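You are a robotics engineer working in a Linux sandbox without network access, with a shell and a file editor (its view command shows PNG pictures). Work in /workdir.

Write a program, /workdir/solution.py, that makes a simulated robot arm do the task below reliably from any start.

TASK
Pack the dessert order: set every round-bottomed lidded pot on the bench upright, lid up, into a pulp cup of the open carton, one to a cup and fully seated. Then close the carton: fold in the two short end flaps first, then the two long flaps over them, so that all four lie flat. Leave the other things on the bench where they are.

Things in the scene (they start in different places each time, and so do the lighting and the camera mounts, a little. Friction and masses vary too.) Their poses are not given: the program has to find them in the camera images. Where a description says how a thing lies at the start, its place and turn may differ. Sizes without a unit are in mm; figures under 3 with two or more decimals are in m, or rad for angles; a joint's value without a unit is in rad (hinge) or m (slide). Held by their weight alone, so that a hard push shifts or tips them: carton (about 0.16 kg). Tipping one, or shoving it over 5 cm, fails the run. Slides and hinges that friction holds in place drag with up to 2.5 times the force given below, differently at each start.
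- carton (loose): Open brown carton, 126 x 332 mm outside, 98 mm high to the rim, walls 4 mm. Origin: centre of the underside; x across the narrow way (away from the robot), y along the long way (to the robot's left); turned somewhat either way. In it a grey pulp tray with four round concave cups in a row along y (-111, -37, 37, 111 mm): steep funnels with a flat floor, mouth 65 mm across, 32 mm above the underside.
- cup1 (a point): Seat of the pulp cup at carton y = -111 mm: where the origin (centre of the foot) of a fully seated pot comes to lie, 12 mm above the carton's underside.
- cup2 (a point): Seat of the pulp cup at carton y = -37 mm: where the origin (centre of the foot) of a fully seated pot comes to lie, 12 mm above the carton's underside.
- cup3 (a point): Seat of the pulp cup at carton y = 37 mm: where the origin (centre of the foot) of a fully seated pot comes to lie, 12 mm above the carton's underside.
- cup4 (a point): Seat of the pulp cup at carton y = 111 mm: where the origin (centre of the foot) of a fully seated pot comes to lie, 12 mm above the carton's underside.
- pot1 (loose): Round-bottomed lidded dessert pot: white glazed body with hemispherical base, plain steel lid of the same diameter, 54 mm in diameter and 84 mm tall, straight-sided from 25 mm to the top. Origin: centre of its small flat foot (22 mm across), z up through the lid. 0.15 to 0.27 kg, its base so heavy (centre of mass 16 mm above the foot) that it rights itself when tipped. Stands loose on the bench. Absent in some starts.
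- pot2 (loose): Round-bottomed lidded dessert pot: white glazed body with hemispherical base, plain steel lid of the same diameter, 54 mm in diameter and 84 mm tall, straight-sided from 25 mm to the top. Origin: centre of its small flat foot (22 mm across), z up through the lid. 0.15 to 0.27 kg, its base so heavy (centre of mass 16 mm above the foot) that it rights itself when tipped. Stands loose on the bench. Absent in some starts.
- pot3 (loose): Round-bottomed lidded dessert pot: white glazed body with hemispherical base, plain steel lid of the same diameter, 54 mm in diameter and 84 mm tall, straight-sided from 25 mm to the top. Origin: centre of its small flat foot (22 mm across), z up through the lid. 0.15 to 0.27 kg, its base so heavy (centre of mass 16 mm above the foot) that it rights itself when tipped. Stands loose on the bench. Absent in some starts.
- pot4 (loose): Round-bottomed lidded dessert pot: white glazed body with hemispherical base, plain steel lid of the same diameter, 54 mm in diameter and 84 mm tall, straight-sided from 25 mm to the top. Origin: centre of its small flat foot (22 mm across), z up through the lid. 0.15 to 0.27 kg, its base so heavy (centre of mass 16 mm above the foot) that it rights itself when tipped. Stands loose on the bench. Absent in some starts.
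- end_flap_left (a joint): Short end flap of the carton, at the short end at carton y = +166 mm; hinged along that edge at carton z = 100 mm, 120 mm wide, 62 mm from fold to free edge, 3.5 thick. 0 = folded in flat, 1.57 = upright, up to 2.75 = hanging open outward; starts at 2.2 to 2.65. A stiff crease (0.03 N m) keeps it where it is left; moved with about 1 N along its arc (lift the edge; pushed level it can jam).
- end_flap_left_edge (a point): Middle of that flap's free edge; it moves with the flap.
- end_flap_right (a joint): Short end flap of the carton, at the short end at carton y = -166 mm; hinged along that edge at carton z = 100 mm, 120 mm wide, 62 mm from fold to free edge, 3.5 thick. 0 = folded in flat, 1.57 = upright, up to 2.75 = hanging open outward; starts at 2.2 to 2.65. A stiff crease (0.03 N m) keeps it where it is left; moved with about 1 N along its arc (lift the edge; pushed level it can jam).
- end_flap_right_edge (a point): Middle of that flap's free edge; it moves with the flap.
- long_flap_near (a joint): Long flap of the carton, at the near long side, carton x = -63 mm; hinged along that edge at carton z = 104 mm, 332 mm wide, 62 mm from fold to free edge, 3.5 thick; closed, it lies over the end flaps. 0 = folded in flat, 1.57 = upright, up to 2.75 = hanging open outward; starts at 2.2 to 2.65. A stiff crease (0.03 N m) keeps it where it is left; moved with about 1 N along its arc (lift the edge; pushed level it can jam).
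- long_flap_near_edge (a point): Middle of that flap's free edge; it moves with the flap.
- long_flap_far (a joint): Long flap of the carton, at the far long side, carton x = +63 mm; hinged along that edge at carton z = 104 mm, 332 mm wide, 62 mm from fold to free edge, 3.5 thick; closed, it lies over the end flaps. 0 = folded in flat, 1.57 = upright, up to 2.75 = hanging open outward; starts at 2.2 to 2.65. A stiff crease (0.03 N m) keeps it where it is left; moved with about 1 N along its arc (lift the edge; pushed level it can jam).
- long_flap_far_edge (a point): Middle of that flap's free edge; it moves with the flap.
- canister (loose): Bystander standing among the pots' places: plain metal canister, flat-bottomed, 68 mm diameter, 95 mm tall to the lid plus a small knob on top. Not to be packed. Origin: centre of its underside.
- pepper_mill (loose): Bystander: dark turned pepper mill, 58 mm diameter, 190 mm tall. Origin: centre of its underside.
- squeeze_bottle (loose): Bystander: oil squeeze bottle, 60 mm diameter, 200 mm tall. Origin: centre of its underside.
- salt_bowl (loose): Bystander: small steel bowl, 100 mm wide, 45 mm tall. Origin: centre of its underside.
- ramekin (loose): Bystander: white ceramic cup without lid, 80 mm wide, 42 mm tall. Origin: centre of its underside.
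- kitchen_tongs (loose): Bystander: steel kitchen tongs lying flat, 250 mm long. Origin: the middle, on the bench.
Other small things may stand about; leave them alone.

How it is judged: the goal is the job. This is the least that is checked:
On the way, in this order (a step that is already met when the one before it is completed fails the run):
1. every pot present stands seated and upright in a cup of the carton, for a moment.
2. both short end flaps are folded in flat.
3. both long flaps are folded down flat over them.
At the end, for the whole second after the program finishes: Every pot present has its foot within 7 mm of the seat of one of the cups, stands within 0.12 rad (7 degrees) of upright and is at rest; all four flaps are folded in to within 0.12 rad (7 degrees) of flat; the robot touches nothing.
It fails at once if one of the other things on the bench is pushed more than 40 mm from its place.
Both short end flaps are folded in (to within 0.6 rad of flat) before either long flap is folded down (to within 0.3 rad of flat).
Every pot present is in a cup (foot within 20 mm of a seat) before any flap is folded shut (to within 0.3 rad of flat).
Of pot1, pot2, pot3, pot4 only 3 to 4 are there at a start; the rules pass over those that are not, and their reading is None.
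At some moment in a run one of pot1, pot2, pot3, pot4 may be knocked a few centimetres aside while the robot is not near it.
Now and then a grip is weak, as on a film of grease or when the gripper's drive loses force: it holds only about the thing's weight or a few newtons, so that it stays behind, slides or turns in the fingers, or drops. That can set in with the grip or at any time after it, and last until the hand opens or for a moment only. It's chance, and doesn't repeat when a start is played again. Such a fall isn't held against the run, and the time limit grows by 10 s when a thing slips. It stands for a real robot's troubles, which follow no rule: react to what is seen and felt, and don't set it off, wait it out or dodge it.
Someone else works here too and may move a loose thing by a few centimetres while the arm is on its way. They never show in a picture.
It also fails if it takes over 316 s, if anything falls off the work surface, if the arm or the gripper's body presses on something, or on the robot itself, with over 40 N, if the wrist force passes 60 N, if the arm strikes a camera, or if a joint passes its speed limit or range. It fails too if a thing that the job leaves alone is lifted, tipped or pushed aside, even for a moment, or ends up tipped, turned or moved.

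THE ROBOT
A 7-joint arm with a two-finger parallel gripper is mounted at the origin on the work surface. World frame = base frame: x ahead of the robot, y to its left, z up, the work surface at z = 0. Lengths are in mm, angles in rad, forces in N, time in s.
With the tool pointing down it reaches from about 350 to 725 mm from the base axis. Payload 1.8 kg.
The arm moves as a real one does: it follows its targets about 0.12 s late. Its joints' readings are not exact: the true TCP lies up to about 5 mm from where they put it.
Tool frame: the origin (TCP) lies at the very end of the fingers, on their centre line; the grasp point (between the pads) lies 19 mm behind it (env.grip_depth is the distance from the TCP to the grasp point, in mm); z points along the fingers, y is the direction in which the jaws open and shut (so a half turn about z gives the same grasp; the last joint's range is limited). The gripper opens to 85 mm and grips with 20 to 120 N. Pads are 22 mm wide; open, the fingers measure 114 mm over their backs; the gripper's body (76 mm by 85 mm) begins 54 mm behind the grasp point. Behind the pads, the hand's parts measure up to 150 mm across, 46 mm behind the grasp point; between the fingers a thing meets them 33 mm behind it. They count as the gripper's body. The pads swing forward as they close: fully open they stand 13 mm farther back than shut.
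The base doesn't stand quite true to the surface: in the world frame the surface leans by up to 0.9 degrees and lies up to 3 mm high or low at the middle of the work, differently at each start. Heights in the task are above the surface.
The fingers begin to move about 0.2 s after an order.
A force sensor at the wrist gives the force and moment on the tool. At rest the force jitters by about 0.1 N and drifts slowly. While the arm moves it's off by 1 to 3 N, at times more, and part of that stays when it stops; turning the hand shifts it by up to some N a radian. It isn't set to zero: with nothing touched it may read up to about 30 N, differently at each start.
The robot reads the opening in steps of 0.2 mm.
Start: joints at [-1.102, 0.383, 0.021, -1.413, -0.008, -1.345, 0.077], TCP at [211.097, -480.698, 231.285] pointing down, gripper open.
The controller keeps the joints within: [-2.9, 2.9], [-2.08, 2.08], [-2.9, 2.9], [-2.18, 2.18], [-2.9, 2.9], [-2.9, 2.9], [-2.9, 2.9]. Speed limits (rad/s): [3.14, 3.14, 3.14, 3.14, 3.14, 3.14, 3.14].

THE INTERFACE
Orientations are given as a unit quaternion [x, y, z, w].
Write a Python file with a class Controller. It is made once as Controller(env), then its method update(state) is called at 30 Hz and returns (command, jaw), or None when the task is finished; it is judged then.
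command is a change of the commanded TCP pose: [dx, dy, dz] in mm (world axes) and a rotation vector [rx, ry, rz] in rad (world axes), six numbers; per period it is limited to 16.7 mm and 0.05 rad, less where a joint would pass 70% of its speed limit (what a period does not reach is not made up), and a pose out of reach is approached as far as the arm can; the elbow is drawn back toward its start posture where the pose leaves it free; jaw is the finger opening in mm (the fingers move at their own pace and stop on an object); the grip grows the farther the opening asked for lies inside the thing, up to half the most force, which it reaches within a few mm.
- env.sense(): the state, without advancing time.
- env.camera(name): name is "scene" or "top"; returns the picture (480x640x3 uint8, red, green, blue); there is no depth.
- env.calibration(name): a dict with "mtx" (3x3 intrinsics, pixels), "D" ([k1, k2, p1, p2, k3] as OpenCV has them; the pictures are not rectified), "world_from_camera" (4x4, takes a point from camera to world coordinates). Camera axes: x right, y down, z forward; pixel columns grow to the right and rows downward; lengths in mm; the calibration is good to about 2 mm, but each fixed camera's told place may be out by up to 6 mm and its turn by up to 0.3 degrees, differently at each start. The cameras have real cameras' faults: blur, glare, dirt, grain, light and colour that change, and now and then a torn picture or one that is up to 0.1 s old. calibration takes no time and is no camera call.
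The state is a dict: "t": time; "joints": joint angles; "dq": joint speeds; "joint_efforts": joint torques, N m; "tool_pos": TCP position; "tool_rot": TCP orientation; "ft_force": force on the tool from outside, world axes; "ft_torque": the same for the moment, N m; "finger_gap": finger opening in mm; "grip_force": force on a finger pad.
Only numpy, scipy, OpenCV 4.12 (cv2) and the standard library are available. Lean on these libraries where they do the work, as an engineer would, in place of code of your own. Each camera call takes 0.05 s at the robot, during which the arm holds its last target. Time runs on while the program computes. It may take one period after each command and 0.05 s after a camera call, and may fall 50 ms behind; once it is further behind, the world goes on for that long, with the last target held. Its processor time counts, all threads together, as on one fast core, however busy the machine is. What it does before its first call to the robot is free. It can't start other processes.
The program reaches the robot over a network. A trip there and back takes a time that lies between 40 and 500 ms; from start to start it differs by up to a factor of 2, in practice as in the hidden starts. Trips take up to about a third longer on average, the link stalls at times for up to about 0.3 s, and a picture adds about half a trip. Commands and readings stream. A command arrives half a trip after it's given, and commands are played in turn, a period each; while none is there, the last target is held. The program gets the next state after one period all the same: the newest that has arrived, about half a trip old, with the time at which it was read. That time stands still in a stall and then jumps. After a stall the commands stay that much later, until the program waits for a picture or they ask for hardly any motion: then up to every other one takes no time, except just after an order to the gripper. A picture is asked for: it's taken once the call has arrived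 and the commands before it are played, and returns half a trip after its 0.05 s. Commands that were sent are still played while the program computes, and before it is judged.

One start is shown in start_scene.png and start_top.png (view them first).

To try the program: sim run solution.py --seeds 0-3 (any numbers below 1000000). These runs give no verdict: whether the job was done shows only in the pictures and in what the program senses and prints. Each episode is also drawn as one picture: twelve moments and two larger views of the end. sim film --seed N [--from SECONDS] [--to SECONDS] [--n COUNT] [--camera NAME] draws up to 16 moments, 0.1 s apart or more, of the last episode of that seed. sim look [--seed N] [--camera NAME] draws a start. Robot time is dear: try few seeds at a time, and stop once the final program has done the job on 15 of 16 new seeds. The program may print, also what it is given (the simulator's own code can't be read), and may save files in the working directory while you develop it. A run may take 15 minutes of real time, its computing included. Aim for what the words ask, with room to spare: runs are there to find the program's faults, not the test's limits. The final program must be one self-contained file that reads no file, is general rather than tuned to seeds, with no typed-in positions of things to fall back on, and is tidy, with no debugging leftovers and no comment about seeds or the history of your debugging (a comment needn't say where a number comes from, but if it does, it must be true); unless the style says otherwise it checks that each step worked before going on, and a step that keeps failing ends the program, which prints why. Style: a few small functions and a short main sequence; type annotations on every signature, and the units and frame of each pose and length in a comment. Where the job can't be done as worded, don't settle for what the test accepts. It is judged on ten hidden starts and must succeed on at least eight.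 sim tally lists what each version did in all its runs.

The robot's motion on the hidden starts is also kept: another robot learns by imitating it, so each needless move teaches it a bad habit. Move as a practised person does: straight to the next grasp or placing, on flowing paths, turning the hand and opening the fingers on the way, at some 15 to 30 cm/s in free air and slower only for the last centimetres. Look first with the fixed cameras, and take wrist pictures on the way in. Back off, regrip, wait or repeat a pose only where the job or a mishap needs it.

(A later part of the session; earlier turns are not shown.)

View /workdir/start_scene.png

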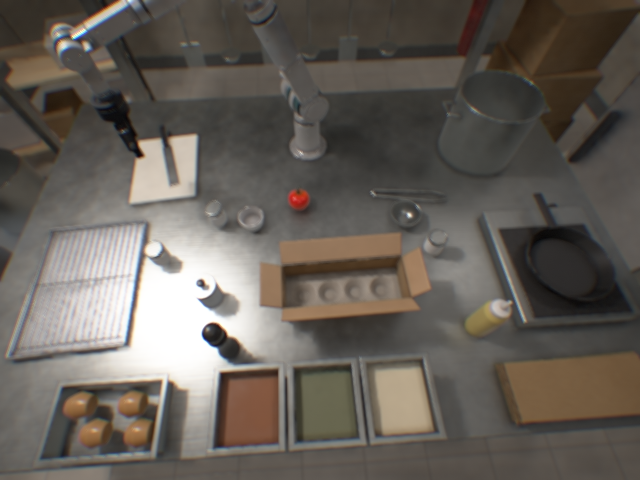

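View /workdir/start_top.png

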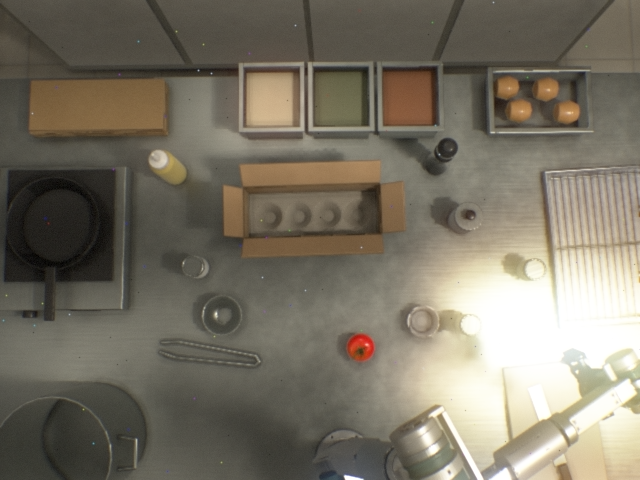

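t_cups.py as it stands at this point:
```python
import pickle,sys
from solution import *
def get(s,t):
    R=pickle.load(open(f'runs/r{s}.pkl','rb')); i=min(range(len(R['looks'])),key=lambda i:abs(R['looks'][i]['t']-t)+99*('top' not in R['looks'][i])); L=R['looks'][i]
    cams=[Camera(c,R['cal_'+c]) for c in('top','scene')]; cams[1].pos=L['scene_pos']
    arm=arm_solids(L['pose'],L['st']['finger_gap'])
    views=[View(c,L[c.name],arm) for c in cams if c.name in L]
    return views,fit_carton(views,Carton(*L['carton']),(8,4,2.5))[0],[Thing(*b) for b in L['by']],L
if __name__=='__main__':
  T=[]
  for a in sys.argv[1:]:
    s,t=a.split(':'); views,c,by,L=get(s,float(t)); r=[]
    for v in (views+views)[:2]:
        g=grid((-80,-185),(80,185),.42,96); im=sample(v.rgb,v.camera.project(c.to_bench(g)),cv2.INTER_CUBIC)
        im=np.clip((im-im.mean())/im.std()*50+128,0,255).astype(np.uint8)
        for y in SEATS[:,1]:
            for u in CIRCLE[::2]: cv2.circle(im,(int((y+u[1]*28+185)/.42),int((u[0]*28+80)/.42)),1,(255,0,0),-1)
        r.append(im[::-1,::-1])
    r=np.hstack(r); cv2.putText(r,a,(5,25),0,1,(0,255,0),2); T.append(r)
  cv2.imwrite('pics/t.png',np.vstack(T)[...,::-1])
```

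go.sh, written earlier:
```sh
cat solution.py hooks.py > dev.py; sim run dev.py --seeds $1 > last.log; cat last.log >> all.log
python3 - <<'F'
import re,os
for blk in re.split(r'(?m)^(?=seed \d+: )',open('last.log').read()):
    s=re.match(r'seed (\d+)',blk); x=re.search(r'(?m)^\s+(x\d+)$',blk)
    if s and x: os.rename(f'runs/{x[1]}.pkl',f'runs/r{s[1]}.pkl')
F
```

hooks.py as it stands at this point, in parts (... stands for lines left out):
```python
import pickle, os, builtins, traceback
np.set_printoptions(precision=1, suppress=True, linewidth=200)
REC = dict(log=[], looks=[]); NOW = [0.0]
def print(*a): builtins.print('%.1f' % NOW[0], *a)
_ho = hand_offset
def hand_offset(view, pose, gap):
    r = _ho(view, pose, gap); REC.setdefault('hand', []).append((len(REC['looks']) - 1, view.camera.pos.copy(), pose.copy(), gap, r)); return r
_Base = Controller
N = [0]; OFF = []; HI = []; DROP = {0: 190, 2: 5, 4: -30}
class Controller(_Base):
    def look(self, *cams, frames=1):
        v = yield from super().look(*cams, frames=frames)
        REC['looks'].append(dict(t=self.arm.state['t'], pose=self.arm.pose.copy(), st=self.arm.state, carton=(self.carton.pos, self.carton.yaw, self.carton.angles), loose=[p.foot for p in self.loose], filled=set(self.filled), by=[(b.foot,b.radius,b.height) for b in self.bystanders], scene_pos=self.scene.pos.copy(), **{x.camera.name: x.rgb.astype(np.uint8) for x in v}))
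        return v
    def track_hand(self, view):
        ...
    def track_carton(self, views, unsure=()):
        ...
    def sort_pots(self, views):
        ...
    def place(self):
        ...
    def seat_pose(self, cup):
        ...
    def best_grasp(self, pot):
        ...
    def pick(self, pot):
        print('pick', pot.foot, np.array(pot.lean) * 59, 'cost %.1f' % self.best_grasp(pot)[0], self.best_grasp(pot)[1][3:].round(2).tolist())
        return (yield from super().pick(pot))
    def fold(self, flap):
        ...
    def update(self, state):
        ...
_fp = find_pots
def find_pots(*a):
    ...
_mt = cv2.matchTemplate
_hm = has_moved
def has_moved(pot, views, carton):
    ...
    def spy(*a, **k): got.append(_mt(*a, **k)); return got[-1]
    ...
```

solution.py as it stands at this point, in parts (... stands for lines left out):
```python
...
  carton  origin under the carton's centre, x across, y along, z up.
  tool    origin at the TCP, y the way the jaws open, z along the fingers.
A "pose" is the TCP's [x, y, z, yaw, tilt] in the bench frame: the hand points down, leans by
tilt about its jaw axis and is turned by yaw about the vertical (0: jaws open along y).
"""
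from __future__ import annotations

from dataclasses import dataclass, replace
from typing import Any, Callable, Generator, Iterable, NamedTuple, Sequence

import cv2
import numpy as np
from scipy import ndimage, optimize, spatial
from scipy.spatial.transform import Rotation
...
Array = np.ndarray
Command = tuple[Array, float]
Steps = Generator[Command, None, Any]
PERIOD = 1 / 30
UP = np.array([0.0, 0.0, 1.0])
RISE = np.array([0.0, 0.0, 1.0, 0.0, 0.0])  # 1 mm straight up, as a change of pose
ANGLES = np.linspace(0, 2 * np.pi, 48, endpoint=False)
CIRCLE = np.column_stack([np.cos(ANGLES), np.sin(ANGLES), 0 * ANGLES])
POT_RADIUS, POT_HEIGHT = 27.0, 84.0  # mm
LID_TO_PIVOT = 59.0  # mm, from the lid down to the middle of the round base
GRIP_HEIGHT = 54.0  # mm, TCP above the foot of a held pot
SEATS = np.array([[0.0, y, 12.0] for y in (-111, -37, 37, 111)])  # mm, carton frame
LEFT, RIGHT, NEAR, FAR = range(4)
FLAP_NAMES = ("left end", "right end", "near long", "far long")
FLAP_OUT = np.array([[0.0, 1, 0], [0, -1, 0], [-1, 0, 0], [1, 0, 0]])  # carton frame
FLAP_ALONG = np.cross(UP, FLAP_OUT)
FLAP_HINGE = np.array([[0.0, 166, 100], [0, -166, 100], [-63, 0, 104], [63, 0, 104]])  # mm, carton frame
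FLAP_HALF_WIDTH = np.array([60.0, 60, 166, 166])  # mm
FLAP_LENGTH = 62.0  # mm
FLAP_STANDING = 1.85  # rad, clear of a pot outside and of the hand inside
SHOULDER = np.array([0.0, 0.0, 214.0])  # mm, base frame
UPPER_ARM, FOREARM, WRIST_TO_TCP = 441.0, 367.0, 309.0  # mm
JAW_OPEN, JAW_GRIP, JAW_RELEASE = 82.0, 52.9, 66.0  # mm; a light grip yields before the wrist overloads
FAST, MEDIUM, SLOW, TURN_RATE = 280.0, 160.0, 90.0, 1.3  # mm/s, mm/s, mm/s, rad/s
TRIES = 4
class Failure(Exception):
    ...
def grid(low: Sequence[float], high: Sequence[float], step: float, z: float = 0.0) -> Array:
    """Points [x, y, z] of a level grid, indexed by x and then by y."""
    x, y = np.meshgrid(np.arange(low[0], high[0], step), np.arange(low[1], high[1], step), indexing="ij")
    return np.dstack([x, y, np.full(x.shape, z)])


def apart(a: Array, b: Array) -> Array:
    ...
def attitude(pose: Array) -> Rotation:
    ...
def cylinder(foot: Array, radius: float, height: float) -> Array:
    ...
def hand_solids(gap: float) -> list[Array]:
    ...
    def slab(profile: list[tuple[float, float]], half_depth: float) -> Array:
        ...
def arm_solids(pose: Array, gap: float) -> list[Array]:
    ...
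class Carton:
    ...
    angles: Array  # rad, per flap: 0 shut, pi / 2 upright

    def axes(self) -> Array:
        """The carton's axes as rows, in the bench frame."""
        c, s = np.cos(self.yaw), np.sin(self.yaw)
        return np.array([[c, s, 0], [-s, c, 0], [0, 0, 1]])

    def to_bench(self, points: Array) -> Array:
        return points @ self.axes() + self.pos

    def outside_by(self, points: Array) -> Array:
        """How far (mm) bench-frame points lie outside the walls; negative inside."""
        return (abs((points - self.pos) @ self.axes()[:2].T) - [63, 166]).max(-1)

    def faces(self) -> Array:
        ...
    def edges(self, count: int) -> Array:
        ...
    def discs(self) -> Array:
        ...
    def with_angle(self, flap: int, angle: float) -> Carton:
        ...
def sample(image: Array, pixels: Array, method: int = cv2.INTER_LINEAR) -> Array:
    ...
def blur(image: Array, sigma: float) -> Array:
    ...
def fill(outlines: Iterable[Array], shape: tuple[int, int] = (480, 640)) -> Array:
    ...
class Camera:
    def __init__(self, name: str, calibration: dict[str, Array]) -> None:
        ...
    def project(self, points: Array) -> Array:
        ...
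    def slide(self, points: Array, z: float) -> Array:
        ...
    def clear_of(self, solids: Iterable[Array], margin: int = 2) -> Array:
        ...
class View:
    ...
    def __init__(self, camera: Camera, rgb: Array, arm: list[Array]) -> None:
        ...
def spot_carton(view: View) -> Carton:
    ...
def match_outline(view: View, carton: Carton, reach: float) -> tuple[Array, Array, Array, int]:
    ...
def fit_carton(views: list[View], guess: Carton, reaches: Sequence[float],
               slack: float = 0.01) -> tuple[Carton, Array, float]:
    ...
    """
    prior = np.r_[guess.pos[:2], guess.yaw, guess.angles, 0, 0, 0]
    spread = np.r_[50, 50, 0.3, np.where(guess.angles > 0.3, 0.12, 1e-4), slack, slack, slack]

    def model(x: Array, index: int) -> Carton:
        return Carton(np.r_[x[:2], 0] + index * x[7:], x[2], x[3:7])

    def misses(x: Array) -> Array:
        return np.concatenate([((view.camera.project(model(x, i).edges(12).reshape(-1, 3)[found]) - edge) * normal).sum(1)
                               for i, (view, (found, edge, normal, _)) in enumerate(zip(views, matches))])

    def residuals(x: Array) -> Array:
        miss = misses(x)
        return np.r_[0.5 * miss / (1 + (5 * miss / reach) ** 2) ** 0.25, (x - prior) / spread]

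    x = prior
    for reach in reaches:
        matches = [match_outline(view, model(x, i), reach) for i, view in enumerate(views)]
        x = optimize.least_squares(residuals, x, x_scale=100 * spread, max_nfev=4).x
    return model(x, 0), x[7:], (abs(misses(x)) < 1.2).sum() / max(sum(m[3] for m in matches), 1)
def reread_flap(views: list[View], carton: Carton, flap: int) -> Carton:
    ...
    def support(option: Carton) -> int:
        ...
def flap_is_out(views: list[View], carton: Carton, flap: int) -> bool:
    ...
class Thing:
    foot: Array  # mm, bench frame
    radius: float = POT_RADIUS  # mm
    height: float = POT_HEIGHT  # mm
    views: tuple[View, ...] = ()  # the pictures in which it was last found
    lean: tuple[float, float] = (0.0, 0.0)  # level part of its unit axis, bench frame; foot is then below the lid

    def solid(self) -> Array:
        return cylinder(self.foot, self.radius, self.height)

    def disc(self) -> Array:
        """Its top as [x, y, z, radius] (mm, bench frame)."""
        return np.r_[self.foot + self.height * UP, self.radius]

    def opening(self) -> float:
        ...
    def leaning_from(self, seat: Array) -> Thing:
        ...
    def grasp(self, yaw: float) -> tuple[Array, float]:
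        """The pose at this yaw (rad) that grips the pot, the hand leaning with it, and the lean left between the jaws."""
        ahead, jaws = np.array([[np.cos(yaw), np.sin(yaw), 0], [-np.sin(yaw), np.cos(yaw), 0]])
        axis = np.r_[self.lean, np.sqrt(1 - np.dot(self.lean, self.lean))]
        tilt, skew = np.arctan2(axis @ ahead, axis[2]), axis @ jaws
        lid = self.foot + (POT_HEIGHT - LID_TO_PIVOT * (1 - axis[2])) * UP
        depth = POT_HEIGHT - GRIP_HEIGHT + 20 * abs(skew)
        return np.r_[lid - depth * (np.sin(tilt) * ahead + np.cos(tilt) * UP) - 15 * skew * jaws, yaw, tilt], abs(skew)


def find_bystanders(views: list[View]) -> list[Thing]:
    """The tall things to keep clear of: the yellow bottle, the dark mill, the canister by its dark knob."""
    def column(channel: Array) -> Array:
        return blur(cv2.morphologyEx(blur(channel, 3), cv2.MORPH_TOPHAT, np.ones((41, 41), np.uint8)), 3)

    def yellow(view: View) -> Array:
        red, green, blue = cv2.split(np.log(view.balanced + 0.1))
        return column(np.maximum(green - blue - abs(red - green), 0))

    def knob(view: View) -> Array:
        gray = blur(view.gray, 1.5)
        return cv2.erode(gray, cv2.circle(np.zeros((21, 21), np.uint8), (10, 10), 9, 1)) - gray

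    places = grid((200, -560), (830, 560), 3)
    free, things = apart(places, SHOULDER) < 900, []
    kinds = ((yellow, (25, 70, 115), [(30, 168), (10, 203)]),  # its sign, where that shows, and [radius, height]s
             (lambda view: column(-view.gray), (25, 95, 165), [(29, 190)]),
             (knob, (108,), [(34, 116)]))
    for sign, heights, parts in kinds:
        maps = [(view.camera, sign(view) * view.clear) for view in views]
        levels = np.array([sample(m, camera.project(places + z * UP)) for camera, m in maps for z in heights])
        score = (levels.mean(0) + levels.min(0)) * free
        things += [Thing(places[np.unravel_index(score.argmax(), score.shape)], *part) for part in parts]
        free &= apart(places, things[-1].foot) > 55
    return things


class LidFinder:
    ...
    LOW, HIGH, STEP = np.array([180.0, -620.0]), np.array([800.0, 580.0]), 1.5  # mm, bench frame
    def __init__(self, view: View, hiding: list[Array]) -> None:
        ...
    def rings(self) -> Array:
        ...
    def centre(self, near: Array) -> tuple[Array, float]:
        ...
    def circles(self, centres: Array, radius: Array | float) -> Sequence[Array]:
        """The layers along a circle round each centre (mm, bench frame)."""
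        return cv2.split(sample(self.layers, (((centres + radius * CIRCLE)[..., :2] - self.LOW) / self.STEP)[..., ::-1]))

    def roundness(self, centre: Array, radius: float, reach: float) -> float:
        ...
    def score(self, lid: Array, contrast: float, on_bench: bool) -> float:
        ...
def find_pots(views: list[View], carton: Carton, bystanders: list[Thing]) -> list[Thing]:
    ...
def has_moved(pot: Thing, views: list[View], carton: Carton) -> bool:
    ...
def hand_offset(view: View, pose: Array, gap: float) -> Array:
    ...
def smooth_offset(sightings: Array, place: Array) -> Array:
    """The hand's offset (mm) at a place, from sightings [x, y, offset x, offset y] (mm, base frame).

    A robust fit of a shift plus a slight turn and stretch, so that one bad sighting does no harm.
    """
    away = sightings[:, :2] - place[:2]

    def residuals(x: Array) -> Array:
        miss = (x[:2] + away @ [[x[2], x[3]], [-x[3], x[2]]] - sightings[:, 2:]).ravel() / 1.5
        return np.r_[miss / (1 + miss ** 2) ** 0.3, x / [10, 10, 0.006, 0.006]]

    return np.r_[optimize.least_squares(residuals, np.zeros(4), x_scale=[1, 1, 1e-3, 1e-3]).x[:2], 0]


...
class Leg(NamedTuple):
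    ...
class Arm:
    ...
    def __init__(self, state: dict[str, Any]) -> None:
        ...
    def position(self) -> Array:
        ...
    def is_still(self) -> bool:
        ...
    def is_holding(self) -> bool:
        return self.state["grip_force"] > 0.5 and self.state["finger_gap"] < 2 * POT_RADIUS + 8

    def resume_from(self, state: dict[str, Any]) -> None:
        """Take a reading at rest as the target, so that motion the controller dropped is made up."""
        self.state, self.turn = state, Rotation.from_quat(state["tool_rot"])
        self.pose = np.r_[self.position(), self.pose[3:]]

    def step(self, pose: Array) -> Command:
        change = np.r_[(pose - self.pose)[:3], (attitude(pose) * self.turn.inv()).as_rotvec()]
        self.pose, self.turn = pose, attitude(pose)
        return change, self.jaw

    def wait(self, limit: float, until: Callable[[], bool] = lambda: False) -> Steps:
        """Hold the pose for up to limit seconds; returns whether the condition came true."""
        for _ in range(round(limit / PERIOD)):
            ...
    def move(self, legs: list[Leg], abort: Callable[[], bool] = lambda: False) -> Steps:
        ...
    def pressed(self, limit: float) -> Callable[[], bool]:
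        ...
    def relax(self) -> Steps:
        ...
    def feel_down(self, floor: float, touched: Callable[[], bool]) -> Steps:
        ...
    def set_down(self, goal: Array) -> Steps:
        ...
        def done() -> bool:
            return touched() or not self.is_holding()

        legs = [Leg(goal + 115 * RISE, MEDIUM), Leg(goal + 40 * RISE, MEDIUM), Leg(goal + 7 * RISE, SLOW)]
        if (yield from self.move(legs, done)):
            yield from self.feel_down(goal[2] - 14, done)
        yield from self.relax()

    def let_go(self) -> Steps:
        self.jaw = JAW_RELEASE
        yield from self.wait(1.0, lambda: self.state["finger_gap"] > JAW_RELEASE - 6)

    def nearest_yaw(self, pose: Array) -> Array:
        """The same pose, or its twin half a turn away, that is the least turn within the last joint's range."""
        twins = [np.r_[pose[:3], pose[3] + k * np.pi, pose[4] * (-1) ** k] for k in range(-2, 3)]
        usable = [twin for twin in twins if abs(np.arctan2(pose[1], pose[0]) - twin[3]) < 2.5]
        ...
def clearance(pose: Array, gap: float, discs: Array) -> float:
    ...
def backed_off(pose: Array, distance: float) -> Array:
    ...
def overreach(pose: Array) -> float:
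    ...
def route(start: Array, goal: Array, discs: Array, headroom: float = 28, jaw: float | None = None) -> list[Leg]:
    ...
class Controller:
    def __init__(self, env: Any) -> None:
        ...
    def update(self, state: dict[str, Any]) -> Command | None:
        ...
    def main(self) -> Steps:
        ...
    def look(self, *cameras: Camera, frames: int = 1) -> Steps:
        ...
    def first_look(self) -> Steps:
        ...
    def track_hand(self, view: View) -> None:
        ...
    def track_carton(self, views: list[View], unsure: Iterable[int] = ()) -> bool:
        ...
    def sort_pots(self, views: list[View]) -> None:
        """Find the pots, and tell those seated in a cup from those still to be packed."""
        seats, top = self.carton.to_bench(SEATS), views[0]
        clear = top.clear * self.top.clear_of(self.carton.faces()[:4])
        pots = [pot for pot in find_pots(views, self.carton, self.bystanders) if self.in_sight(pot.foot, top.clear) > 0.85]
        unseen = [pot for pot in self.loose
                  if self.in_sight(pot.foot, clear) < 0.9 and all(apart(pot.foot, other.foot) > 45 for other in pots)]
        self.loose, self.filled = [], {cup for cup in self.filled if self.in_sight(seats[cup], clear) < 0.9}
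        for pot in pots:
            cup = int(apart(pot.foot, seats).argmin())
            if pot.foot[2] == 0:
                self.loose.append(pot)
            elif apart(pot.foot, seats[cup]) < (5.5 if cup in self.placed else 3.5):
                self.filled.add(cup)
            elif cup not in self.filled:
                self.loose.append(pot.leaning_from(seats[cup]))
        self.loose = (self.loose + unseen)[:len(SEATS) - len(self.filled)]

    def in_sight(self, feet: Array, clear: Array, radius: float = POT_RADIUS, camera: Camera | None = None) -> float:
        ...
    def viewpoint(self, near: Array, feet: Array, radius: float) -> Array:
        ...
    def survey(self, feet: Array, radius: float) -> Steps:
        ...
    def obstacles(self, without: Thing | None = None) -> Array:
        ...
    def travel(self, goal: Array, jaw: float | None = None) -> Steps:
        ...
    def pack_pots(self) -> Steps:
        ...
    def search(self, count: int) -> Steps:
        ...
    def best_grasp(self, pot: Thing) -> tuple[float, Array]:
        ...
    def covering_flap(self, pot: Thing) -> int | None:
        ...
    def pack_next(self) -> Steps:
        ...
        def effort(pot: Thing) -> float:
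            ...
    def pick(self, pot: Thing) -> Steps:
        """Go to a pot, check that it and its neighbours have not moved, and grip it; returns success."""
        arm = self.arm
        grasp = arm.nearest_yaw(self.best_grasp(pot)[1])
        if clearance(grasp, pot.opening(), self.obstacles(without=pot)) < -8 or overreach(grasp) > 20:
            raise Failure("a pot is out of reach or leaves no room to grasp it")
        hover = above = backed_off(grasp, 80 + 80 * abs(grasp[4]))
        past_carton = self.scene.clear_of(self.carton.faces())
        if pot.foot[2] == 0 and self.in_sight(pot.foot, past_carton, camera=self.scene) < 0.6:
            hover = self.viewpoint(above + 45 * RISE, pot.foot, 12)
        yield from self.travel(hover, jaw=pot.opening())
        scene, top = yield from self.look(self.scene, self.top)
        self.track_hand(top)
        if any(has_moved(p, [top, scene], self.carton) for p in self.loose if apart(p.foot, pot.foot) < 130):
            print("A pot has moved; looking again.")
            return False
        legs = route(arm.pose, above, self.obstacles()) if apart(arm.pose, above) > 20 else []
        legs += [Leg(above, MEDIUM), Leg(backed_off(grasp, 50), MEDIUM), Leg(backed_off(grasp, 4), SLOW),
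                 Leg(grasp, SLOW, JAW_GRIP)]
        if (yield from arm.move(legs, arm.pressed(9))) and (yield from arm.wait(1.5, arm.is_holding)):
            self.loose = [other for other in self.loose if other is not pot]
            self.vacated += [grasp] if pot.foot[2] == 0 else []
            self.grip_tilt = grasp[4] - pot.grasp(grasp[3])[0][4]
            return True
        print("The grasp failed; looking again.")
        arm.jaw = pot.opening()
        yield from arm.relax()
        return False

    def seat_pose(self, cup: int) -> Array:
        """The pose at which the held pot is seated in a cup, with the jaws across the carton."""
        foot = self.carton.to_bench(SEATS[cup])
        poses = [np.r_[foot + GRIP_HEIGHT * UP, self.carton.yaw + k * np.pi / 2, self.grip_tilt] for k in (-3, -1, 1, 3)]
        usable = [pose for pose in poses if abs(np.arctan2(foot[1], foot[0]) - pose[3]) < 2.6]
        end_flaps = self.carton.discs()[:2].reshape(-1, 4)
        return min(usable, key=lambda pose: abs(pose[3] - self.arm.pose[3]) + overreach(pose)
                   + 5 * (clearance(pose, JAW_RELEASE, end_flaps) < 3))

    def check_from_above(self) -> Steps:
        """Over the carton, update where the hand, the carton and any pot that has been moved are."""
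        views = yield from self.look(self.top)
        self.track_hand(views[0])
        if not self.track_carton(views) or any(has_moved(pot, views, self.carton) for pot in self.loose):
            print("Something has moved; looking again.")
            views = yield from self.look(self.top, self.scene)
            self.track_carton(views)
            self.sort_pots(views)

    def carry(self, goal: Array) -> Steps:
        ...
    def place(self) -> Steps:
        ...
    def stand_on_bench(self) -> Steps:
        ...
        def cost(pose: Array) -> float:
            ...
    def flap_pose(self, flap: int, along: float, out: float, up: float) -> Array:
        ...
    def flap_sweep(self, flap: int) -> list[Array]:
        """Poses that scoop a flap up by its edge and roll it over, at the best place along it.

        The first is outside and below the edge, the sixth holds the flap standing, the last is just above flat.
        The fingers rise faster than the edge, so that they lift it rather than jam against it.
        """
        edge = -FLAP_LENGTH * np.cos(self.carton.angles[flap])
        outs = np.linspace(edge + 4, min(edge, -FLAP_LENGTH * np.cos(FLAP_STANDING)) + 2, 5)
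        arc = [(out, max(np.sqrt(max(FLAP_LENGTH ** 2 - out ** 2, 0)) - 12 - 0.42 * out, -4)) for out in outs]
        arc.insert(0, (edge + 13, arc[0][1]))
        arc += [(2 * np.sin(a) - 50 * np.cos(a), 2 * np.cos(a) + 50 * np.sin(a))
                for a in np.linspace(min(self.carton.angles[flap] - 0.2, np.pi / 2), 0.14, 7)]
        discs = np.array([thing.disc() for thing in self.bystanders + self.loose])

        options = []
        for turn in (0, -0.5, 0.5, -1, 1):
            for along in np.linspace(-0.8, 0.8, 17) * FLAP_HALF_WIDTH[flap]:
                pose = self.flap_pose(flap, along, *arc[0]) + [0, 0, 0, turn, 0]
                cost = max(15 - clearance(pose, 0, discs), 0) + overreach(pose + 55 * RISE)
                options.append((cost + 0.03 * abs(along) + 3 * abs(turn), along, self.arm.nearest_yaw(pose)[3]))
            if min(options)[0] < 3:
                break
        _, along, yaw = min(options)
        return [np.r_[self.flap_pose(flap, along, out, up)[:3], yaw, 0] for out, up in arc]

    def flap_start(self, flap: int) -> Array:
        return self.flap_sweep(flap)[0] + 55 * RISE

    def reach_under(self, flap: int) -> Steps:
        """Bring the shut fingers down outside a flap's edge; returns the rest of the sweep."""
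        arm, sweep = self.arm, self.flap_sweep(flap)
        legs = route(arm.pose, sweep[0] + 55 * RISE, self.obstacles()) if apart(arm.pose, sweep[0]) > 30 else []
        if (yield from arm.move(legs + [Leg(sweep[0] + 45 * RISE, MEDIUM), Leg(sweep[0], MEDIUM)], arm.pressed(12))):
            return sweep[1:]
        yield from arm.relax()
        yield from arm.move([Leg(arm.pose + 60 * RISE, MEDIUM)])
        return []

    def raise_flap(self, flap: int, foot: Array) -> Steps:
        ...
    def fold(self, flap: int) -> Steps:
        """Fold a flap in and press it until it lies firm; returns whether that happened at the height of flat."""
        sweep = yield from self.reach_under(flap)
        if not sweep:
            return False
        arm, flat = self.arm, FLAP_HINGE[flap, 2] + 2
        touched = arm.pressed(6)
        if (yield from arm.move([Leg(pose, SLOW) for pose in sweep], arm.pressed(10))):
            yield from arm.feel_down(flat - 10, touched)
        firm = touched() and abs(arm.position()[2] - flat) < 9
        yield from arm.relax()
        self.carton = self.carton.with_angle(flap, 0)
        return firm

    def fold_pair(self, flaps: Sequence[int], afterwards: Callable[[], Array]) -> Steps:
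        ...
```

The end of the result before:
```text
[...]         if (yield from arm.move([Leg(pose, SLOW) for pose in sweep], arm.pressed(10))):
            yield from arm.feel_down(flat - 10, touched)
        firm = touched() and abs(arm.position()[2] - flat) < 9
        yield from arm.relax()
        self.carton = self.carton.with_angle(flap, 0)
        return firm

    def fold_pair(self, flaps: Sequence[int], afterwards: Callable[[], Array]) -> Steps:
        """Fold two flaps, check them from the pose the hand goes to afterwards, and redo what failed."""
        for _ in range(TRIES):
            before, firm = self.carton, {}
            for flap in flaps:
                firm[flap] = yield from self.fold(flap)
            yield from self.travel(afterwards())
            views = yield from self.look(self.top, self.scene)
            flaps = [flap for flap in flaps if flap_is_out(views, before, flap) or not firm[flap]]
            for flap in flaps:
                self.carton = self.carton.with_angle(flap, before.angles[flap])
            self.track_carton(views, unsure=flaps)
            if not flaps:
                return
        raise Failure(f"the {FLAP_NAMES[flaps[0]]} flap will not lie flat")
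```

```bash
cd /workdir && cat > ed.py <<'F'
s=open('solution.py').read()
def rep(a,b):
    global s
    assert s.count(a)==1,(s.count(a),a)
    s=s.replace(a,b)
def cut(a,b,new):
    global s
    i=s.index(a); j=s.index(b,i); s=s[:i]+new+s[j:]
cut("        arm, flat = self.arm, FLAP_HINGE","        yield from arm.relax()\n        self.carton",'''        arm, flat = self.arm, FLAP_HINGE[flap, 2]
        firm = not (yield from arm.move([Leg(pose, SLOW) for pose in sweep], arm.pressed(12)))
        firm = firm or (yield from arm.feel_down(flat - 14, arm.pressed(7)))
        firm = firm and arm.position()[2] < flat + 10
''')
cut("    def misses(x","    def residuals(x: Array) -> Array:\n        miss = misses",'''    def misses(x: Array) -> Array:
        parts = []
        for i, (view, (found, edge, normal, _)) in enumerate(zip(views, matches)):
            pixels = view.camera.project(model(x, i).edges(12).reshape(-1, 3)[found])
            parts.append(((pixels - edge) * normal).sum(1))
        return np.concatenate(parts)

''')
rep('"""The pose at this yaw (rad) that grips the pot, the hand leaning with it, and the lean left between the jaws."""','"""The pose at this yaw (rad) that grips the pot, leaning with it, and the pot\'s lean toward either jaw."""')
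rep('''        return cv2.split(sample(self.layers, (((centres + radius * CIRCLE)[..., :2] - self.LOW) / self.STEP)[..., ::-1]))
''','''        cells = ((centres + radius * CIRCLE)[..., :2] - self.LOW) / self.STEP
        return cv2.split(sample(self.layers, cells[..., ::-1]))
''')
rep('''        pots = [pot for pot in find_pots(views, self.carton, self.bystanders) if self.in_sight(pot.foot, top.clear) > 0.85]
''','''        pots = find_pots(views, self.carton, self.bystanders)
        pots = [pot for pot in pots if self.in_sight(pot.foot, top.clear) > 0.85]
''')
cut("        poses = [np.r_[foot + GRIP_HEIGHT","    def check_from_above",'''        yaws = self.carton.yaw + np.array([-3, -1, 1, 3]) * np.pi / 2
        usable = yaws[abs(np.arctan2(foot[1], foot[0]) - yaws) < 2.6]
        end_flaps = self.carton.discs()[:2].reshape(-1, 4)

        def cost(pose: Array) -> float:
            return abs(pose[3] - self.arm.pose[3]) + overreach(pose) + 5 * (clearance(pose, JAW_RELEASE, end_flaps) < 3)

        return min((np.r_[foot + GRIP_HEIGHT * UP, yaw, self.grip_tilt] for yaw in usable), key=cost)

''')
rep('''    kinds = ((yellow, (25, 70, 115), [(30, 168), (10, 203)]),  # its sign, where that shows, and [radius, height]s
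''','''    # Each kind: its sign in a picture, the heights (mm) at which that shows, the radius and height (mm) of its parts.
    kinds = ((yellow, (25, 70, 115), [(30, 168), (10, 203)]),
''')
rep('''self.bystanders + self.loose])

        options = []''','''self.bystanders + self.loose])
        options = []''')
rep('''    def flap_start(self, flap: int) -> Array:
''','''    def flap_start(self, flap: int) -> Array:
        """The pose above a flap's edge from which its sweep begins."""
''')
rep('''    def let_go(self) -> Steps:
''','''    def let_go(self) -> Steps:
        """Open the jaws just clear of a pot."""
''')
rep('''    def step(self, pose: Array) -> Command:
''','''    def step(self, pose: Array) -> Command:
        """The command that moves the target to this pose."""
''')
rep('''    def to_bench(self, points: Array) -> Array:
''','''    def to_bench(self, points: Array) -> Array:
        """Carton-frame points (mm) in the bench frame."""
''')
rep('''    def solid(self) -> Array:
''','''    def solid(self) -> Array:
        """Corners (mm, bench frame) of the cylinder that encloses it."""
''')
rep('"""Points [x, y, z] of a level grid, indexed','"""Points [x, y, z] of a level grid (in the units and frame of low and high), indexed')
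rep("import dataclass, replace","import dataclass, replace")
open('solution.py','w').write(s)
F
python3 ed.py; awk 'length>120{print FILENAME": "FNR": "length}' solution.py; python3 -m pyflakes solution.py; sim run solution.py --seeds 100-103 | tee -a final.log
```

```text
seed 100: ran (178.82 s, 7.62 s of it while the program computed)
  peaks (forces smoothed over 0.04 s; joint_speed as a share of its limit): {'wrist_N': 14.08, 'joint_speed': 0.4}; upsets: ['pot4 knocked at 8.1 s']
  printed:
    Something has moved; looking again.
    A pot leans in its cup; standing it on the bench to take it afresh.
    A pot leans in its cup; standing it on the bench to take it afresh.
    A pot leans in its cup; standing it on the bench to take it afresh.
    A pot leans in its cup; standing it on the bench to take it afresh.
    A pot leans in its cup; standing it on the bench to take it afresh.
    A pot leans in its cup; standing it on the bench to take it afresh.
    Stopped: only 3 of 4 pots could be seated
seed 101: ran (64.73 s, 0.88 s of it while the program computed)
  peaks (forces smoothed over 0.04 s; joint_speed as a share of its limit): {'wrist_N': 13.75, 'joint_speed': 0.42}; upsets: ['pot1 knocked at 32.3 s']
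  printed:
    Packed 4 pots and closed the carton.
seed 102: ran (55.09 s, 1.24 s of it while the program computed)
  peaks (forces smoothed over 0.04 s; joint_speed as a share of its limit): {'wrist_N': 16.22, 'joint_speed': 0.36}; upsets: ['pot2 knocked at 18.8 s', 'pot1 was moved 26 mm at 19.1 s']
  printed:
    A pot has moved; looking again.
    Packed 3 pots and closed the carton.
seed 103: ran (60.98 s, 1.92 s of it while the program computed)
  peaks (forces smoothed over 0.04 s; joint_speed as a share of its limit): {'wrist_N': 16.21, 'joint_speed': 0.5}; upsets: ['pot1 was moved 18 mm at 2.4 s', 'pot3 knocked at 23.4 s']
  printed:
    A pot has moved; looking again.
    A pot has moved; looking again.
    Packed 3 pots and closed the carton.
seed 100 drawn, picture: /workdir/pics/film_88_100.png
seed 101 drawn, picture: /workdir/pics/film_88_101.png
seed 102 drawn, picture: /workdir/pics/film_88_102.png
seed 103 drawn, picture: /workdir/pics/film_88_103.png
4 run
```

View /workdir/pics/film_88_100.png

```bash
cd /workdir && sim film --seed 100 --from 39 --to 44 --n 4 --camera top; sim look --seed 100 --camera top
```

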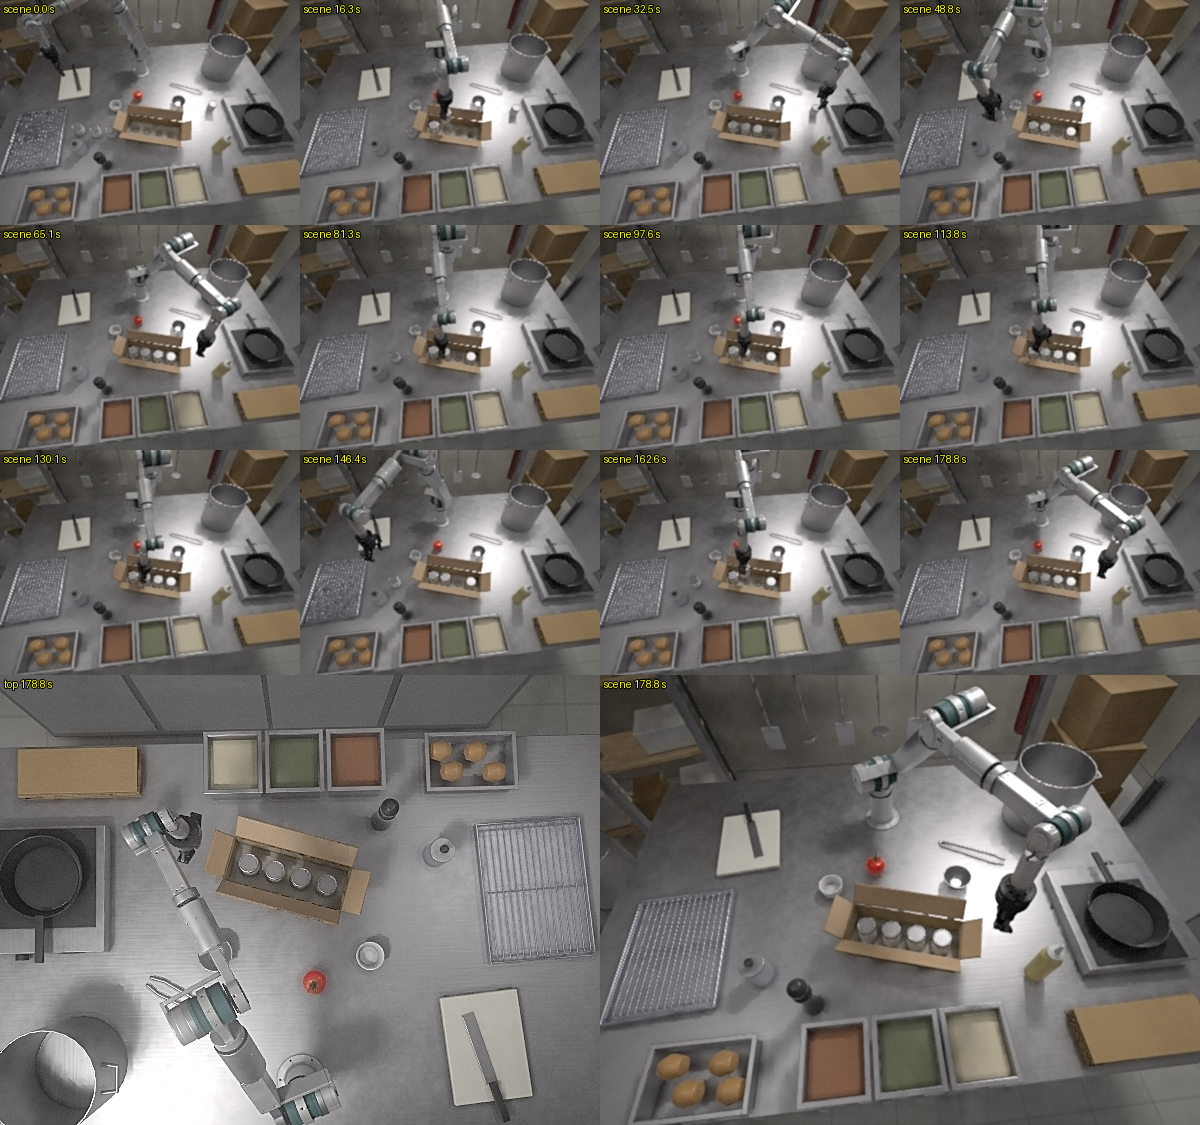

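```text
picture: /workdir/pics/part_6_100.png
picture: /workdir/pics/look_5.png
```

```bash
cd /workdir && python3 - <<'F'
s=open('hooks.py').read()
s=s.replace("DROP = {0: 190, 2: 5, 4: -30}","DROP = {}")
s=s.replace("        print('pick', pot.foot,","        if pot.foot[2] > 0 and STOP: raise Failure('lean')\n        print('pick', pot.foot,").replace("HI = [];","HI = []; STOP = True;")
open('hooks.py','w').write(s)
F
bash go.sh 100; tail -22 last.log; OMP_NUM_THREADS=1 python3 t_cups.py 100:38 100:39.5 100:99
```

View /workdir/pics/t.png

```text
    18.4 pick [ 545.5 -224.     0. ] [0. 0.] cost 14.3 [1.3, -0.3]
    20.3 hand [ 537.4 -248.4   -2.6  -12.7] bias [ -1.9 -11.1]
    24.5 hand [580.2  71.8  -2.7 -18. ] bias [-2.2 -9.2]
    24.5 carton True [ 0.  -0.5] dyaw 0.002 [2.48, 2.47, 2.3, 2.47]
    27.1 placed True z 66.1 tilt 0.3
    27.5 pick [463. 437.   0.] [0. 0.] cost 0.0 [1.3, 0.0]
    31.1 hand [465.5 447.1  -0.6  -7. ] bias [-1.9 -7.1]
    35.4 hand [597.  138.3  -2.  -11.2] bias [-1.6 -9.3]
    35.4 carton True [1.1 0.1] dyaw -0.006 [2.48, 2.47, 2.32, 2.44]
    37.7 placed True z 67.5 tilt 0.0
    39.5 carton True [0.7 0.4] dyaw -0.003 [2.47, 2.45, 2.29, 2.47]
    39.5 pots [] {0, 1, 2, 3} off [3.3, 0.9, 3.8, 2.2]
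    44.4 fold 0 True z 96.8
    49.5 fold 1 True z 97.9
    51.8 carton True [1. 0.] dyaw -0.001 [0.0, -0.0, 2.32, 2.46]
    56.3 fold 2 True z 101.8
    61.2 fold 3 True z 101.2
    62.0 carton True [-1.5  0.4] dyaw 0.000 [0.0, -0.0, -0.0, -0.0]
    62.0 Packed 4 pots and closed the carton.
    x404511
seed 100 drawn, picture: /workdir/pics/film_89_100.png
1 run
```

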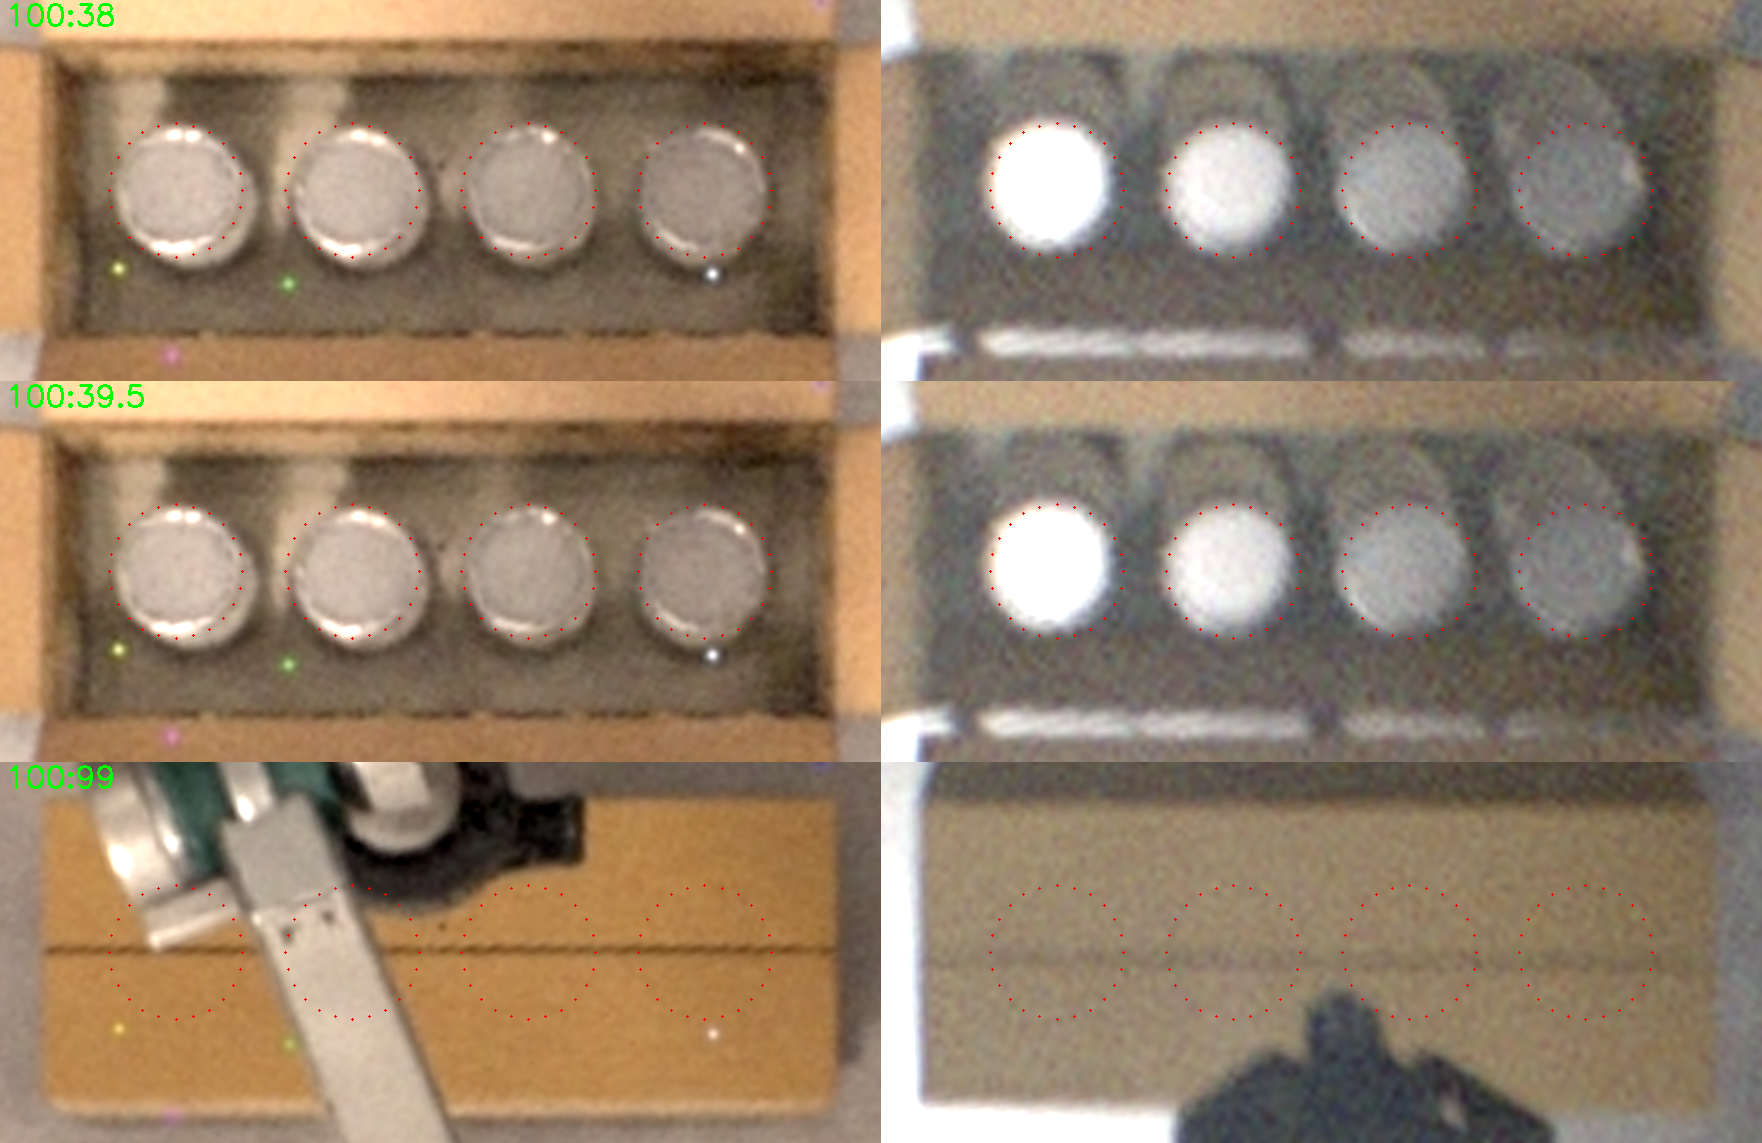

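```bash
cd /workdir && cat > t_lean.py <<'F'
import pickle,sys,os,time
from solution import *
np.set_printoptions(precision=1,suppress=True,linewidth=220)
def build():
  D=[]
  for s in (1,2,3,4,7,8,9,12,20,23,36,100):
    R=pickle.load(open(f'runs/r{s}.pkl','rb')); Ls=R['looks']
    for i,L in enumerate(Ls[2:],2):
        if 'scene' not in L or L['carton'][2].min()<1 or not L['filled']: continue
        P=L if 'top' in L else Ls[i-1]
        if 'top' not in P: continue
        cams=[Camera(c,R['cal_'+c]) for c in('top','scene')]; cams[1].pos=L['scene_pos']; arm=arm_solids(L['pose'],L['st']['finger_gap'])
        views=[View(cams[0],P['top'],arm),View(cams[1],L['scene'],arm)]
        c=fit_carton(views,Carton(*L['carton']),(8,4,2.5))[0]; seats=c.to_bench(SEATS)
        for p in find_pots(views,c,[Thing(*b) for b in L['by']]):
            cup=apart(p.foot,seats).argmin(); disc=p.foot+84*UP+27*CIRCLE
            if p.foot[2]>0 and sample(views[0].clear,cams[0].project(disc[None])).mean()>.9:
                g=grid(seats[cup]-60,seats[cup]+60.5,1,96); cl=[v.clear*v.camera.clear_of(c.faces()[:4],1) for v in views]
                D.append(dict(s=s,t=L['t'],cup=cup,off=(p.foot-seats[cup])[:2],g=[sample(v.gray,v.camera.project(g),cv2.INTER_CUBIC) for v in views],m=[sample(k,v.camera.project(g)) for k,v in zip(cl,views)],to=[v.camera.pos-seats[cup]-84*UP for v in views]))
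  pickle.dump(D,open('data/lean.pkl','wb'))
if not os.path.exists('data/lean.pkl'): build()
D=pickle.load(open('data/lean.pkl','rb'))
def smap(d,k,r0=24,r1=30,g0=.15,cut=.2,sig=1.2):
    g=blur(d['g'][k],sig); m=d['m'][k]; to=d['to'][k]; to=to/np.hypot(*to[:2])
    ways=CIRCLE[CIRCLE@to<cut]; sh=grid((-12,-12),(12.5,12.5),1).reshape(-1,3)
    c=np.float32(60+sh[:,None,1::-1]); sp=np.float32(ways[:,1::-1])
    return (np.tanh((sample(g,c+r0*sp)-sample(g,c+r1*sp))/g0)*sample(m,c+r1*sp)).mean(1),sh[:,:2]
def est(d,**k):
    a,sh=smap(d,0,**k); b,_=smap(d,1,**k); return sh[a.argmax()],sh[b.argmax()],sh[(a+b).argmax()],(a+b).max()
if __name__=='__main__':
  G=[d for d in D if np.hypot(*d['off'])<9 and not(d['s']==12 and 54<d['t']<60 and d['cup']==1)]
  print(len(G),'old',np.percentile([np.hypot(*d['off']) for d in G],[50,90,97,100]))
  for k in [dict(),dict(g0=.3),dict(g0=.6),dict(g0=.3,r0=25,r1=29),dict(g0=.15,r0=25,r1=29),dict(g0=.3,r0=23,r1=29),dict(g0=.3,cut=0),dict(g0=.3,cut=.45),dict(g0=.3,r0=24.5,r1=28.5,cut=.3)]:
    E=np.array([est(d,**k)[:3] for d in G]); n=np.linalg.norm(E,axis=2); print(k,*[np.percentile(n[:,j],[50,90,97,100]) for j in range(3)],E[:,2].mean(0))
  for d in D:
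    e=est(d,g0=.3)
    if np.hypot(*d['off'])>3.4 or np.hypot(*e[2])>3: print(d['s'],'%.1f'%d['t'],d['cup'],d['off'],*e[:3],'%.2f'%e[3])
F
OMP_NUM_THREADS=1 python3 t_lean.py
```

```text
143 old [1.5 2.9 5.  8.5]
{} [3.  5.  6.3 6.7] [ 3.2  7.   9.7 12.4] [2.  4.4 7.  8.2] [-0.7 -0.8]
{'g0': 0.3} [2.2 4.2 5.4 6.4] [ 2.2  7.1  8.6 10. ] [1.4 3.5 5.1 7.1] [-0.3 -0.6]
{'g0': 0.6} [2.  4.1 5.1 8.5] [ 2.2  5.   8.1 10.3] [1.4 3.2 5.  6.4] [-0.1 -0.4]
{'g0': 0.3, 'r0': 25, 'r1': 29} [2.  3.6 4.9 8.5] [ 2.2  5.   8.8 11.2] [1.4 3.2 4.9 6.4] [-0.3 -0.6]
{'g0': 0.15, 'r0': 25, 'r1': 29} [2.  4.4 5.4 8.5] [ 2.2  7.   8.9 10.2] [1.4 3.6 5.4 7.1] [-0.5 -0.7]
{'g0': 0.3, 'r0': 23, 'r1': 29} [1.4 3.6 4.9 7.2] [ 2.2  6.2  8.5 10.8] [2.  3.  5.  7.8] [-0.2 -0.4]
{'g0': 0.3, 'cut': 0} [2.2 4.4 5.6 8.6] [2.8 5.8 9.  9.8] [1.4 3.2 5.8 7.2] [-0.3 -0.6]
{'g0': 0.3, 'cut': 0.45} [2.  4.1 5.4 7.1] [ 2.2  6.6  8.8 10.3] [1.4 3.2 5.  7.1] [-0.3 -0.5]
{'g0': 0.3, 'r0': 24.5, 'r1': 28.5, 'cut': 0.3} [1.4 3.  4.2 7.3] [ 2.2  5.4  9.4 10.3] [1.4 2.2 4.5 7.1] [-0.2 -0.3]
4 30.6 0 [-3.   0.9] [-1. -2.] [-1. -4.] [-1. -3.] 1.44
4 41.5 0 [-4.3 -3.1] [-2. -1.] [-1. -4.] [-2. -3.] 1.31
7 12.9 0 [ 2. -3.] [ 3. -4.] [ 4. -9.] [ 3. -6.] 1.39
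7 21.9 0 [ 2. -3.] [ 3. -4.] [ 4. -6.] [ 3. -4.] 1.66
7 21.9 1 [ 2. -2.] [ 2. -3.] [ 3. -8.] [ 2. -5.] 1.34
7 31.0 0 [ 2. -3.] [ 3. -4.] [ 3. -6.] [ 3. -4.] 1.63
7 31.0 2 [ 1. -2.] [ 1. -3.] [ 3. -8.] [ 1. -5.] 1.26
7 31.0 1 [ 1.6 -1.7] [ 2. -3.] [ 3. -4.] [ 2. -4.] 1.66
7 40.1 0 [ 2. -2.] [ 3. -3.] [ 4. -6.] [ 3. -4.] 1.69
7 40.1 2 [ 1. -1.] [ 2. -2.] [ 2. -5.] [ 1. -3.] 1.62
7 40.1 1 [ 0.6 -1.4] [ 1. -3.] [ 1. -4.] [ 1. -4.] 1.75
8 38.1 2 [-14.7  13.2] [-12.  12.] [12. -9.] [-12.  12.] 0.57
8 38.8 1 [ 0.1 -1.3] [-2. -2.] [ 2. -4.] [-1. -3.] 1.34
8 38.8 2 [-14.9  12.9] [-12.  12.] [12. -9.] [-12.  12.] 0.57
8 48.1 1 [-0.4 -2.1] [-2. -3.] [ 1. -3.] [-1. -3.] 1.39
8 48.1 2 [-4.   6.9] [-4.  4.] [-2.  3.] [-3.  3.] 1.34
8 56.0 1 [-0.4 -1.9] [-2. -3.] [ 2. -4.] [-1. -3.] 1.43
8 56.0 2 [-5.   6.9] [-4.  5.] [-5.  5.] [-5.  5.] 1.25
8 57.2 1 [-0.5 -1.9] [-2. -3.] [ 2. -4.] [-1. -3.] 1.42
8 57.2 2 [-5.8  7.6] [-4.  5.] [-5.  5.] [-5.  5.] 1.25
8 57.8 1 [-0.4 -1.8] [-2. -3.] [ 2. -4.] [-1. -3.] 1.43
8 57.8 2 [-5.7  7.8] [-4.  5.] [-5.  5.] [-4.  5.] 1.24
8 59.5 1 [ 0.4 -1.9] [-2. -3.] [ 2. -4.] [-1. -3.] 1.35
8 67.0 1 [ 0.4 -2. ] [-2. -3.] [ 1. -4.] [-1. -3.] 1.49
9 14.5 0 [-3. -3.] [-3.  0.] [0. 1.] [-1.  1.] 1.37
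9 39.0 1 [2. 0.] [0. 2.] [2. 3.] [1. 3.] 1.71
9 39.0 2 [-5. -1.] [-4.  0.] [2. 3.] [0. 1.] 1.30
9 47.0 1 [1.2 1.3] [0. 2.] [2. 4.] [1. 3.] 1.72
9 47.0 0 [ 0. -1.] [-2.  2.] [-1.  3.] [-2.  3.] 1.75
9 47.0 3 [3.5 3.9] [0. 1.] [2. 3.] [1. 2.] 1.80
12 27.1 1 [25. -4.] [-6.  2.] [-1. 12.] [-2. -1.] 0.73
12 55.4 1 [-3.7 -5.3] [-6. -6.] [-3. -5.] [-4. -5.] 1.43
12 55.4 2 [-11.9  -5.4] [-12.  -7.] [-8. -6.] [-10.  -7.] 1.15
12 56.0 1 [-3.6 -5.3] [-6. -6.] [-2. -4.] [-4. -5.] 1.42
12 56.0 2 [-11.8  -5.4] [-12.  -7.] [-7. -6.] [-10.  -7.] 1.15
12 65.6 2 [-11.8  -3.8] [-12.  -7.] [-7. -6.] [-9. -6.] 1.08
12 66.3 2 [-11.8  -3.9] [-12.  -7.] [-7. -6.] [-9. -6.] 1.07
12 104.7 3 [-2. -1.] [-4. -2.] [ 3. -2.] [-3. -2.] 1.11
23 36.2 3 [ 1.4 -2.6] [ 0. -4.] [ 0. -2.] [ 0. -4.] 1.37
23 36.2 1 [ 1.2 -2. ] [-1. -4.] [-1. -1.] [-1. -3.] 1.43
100 31.5 1 [-3. -4.] [ 0. -1.] [3. 3.] [2. 1.] 1.25
100 31.5 2 [-6.9 -6. ] [-4. -4.] [2. 2.] [ 0. -1.] 1.18
100 39.8 2 [-2.1 -3.1] [-4. -4.] [2. 3.] [4. 4.] 1.37
```

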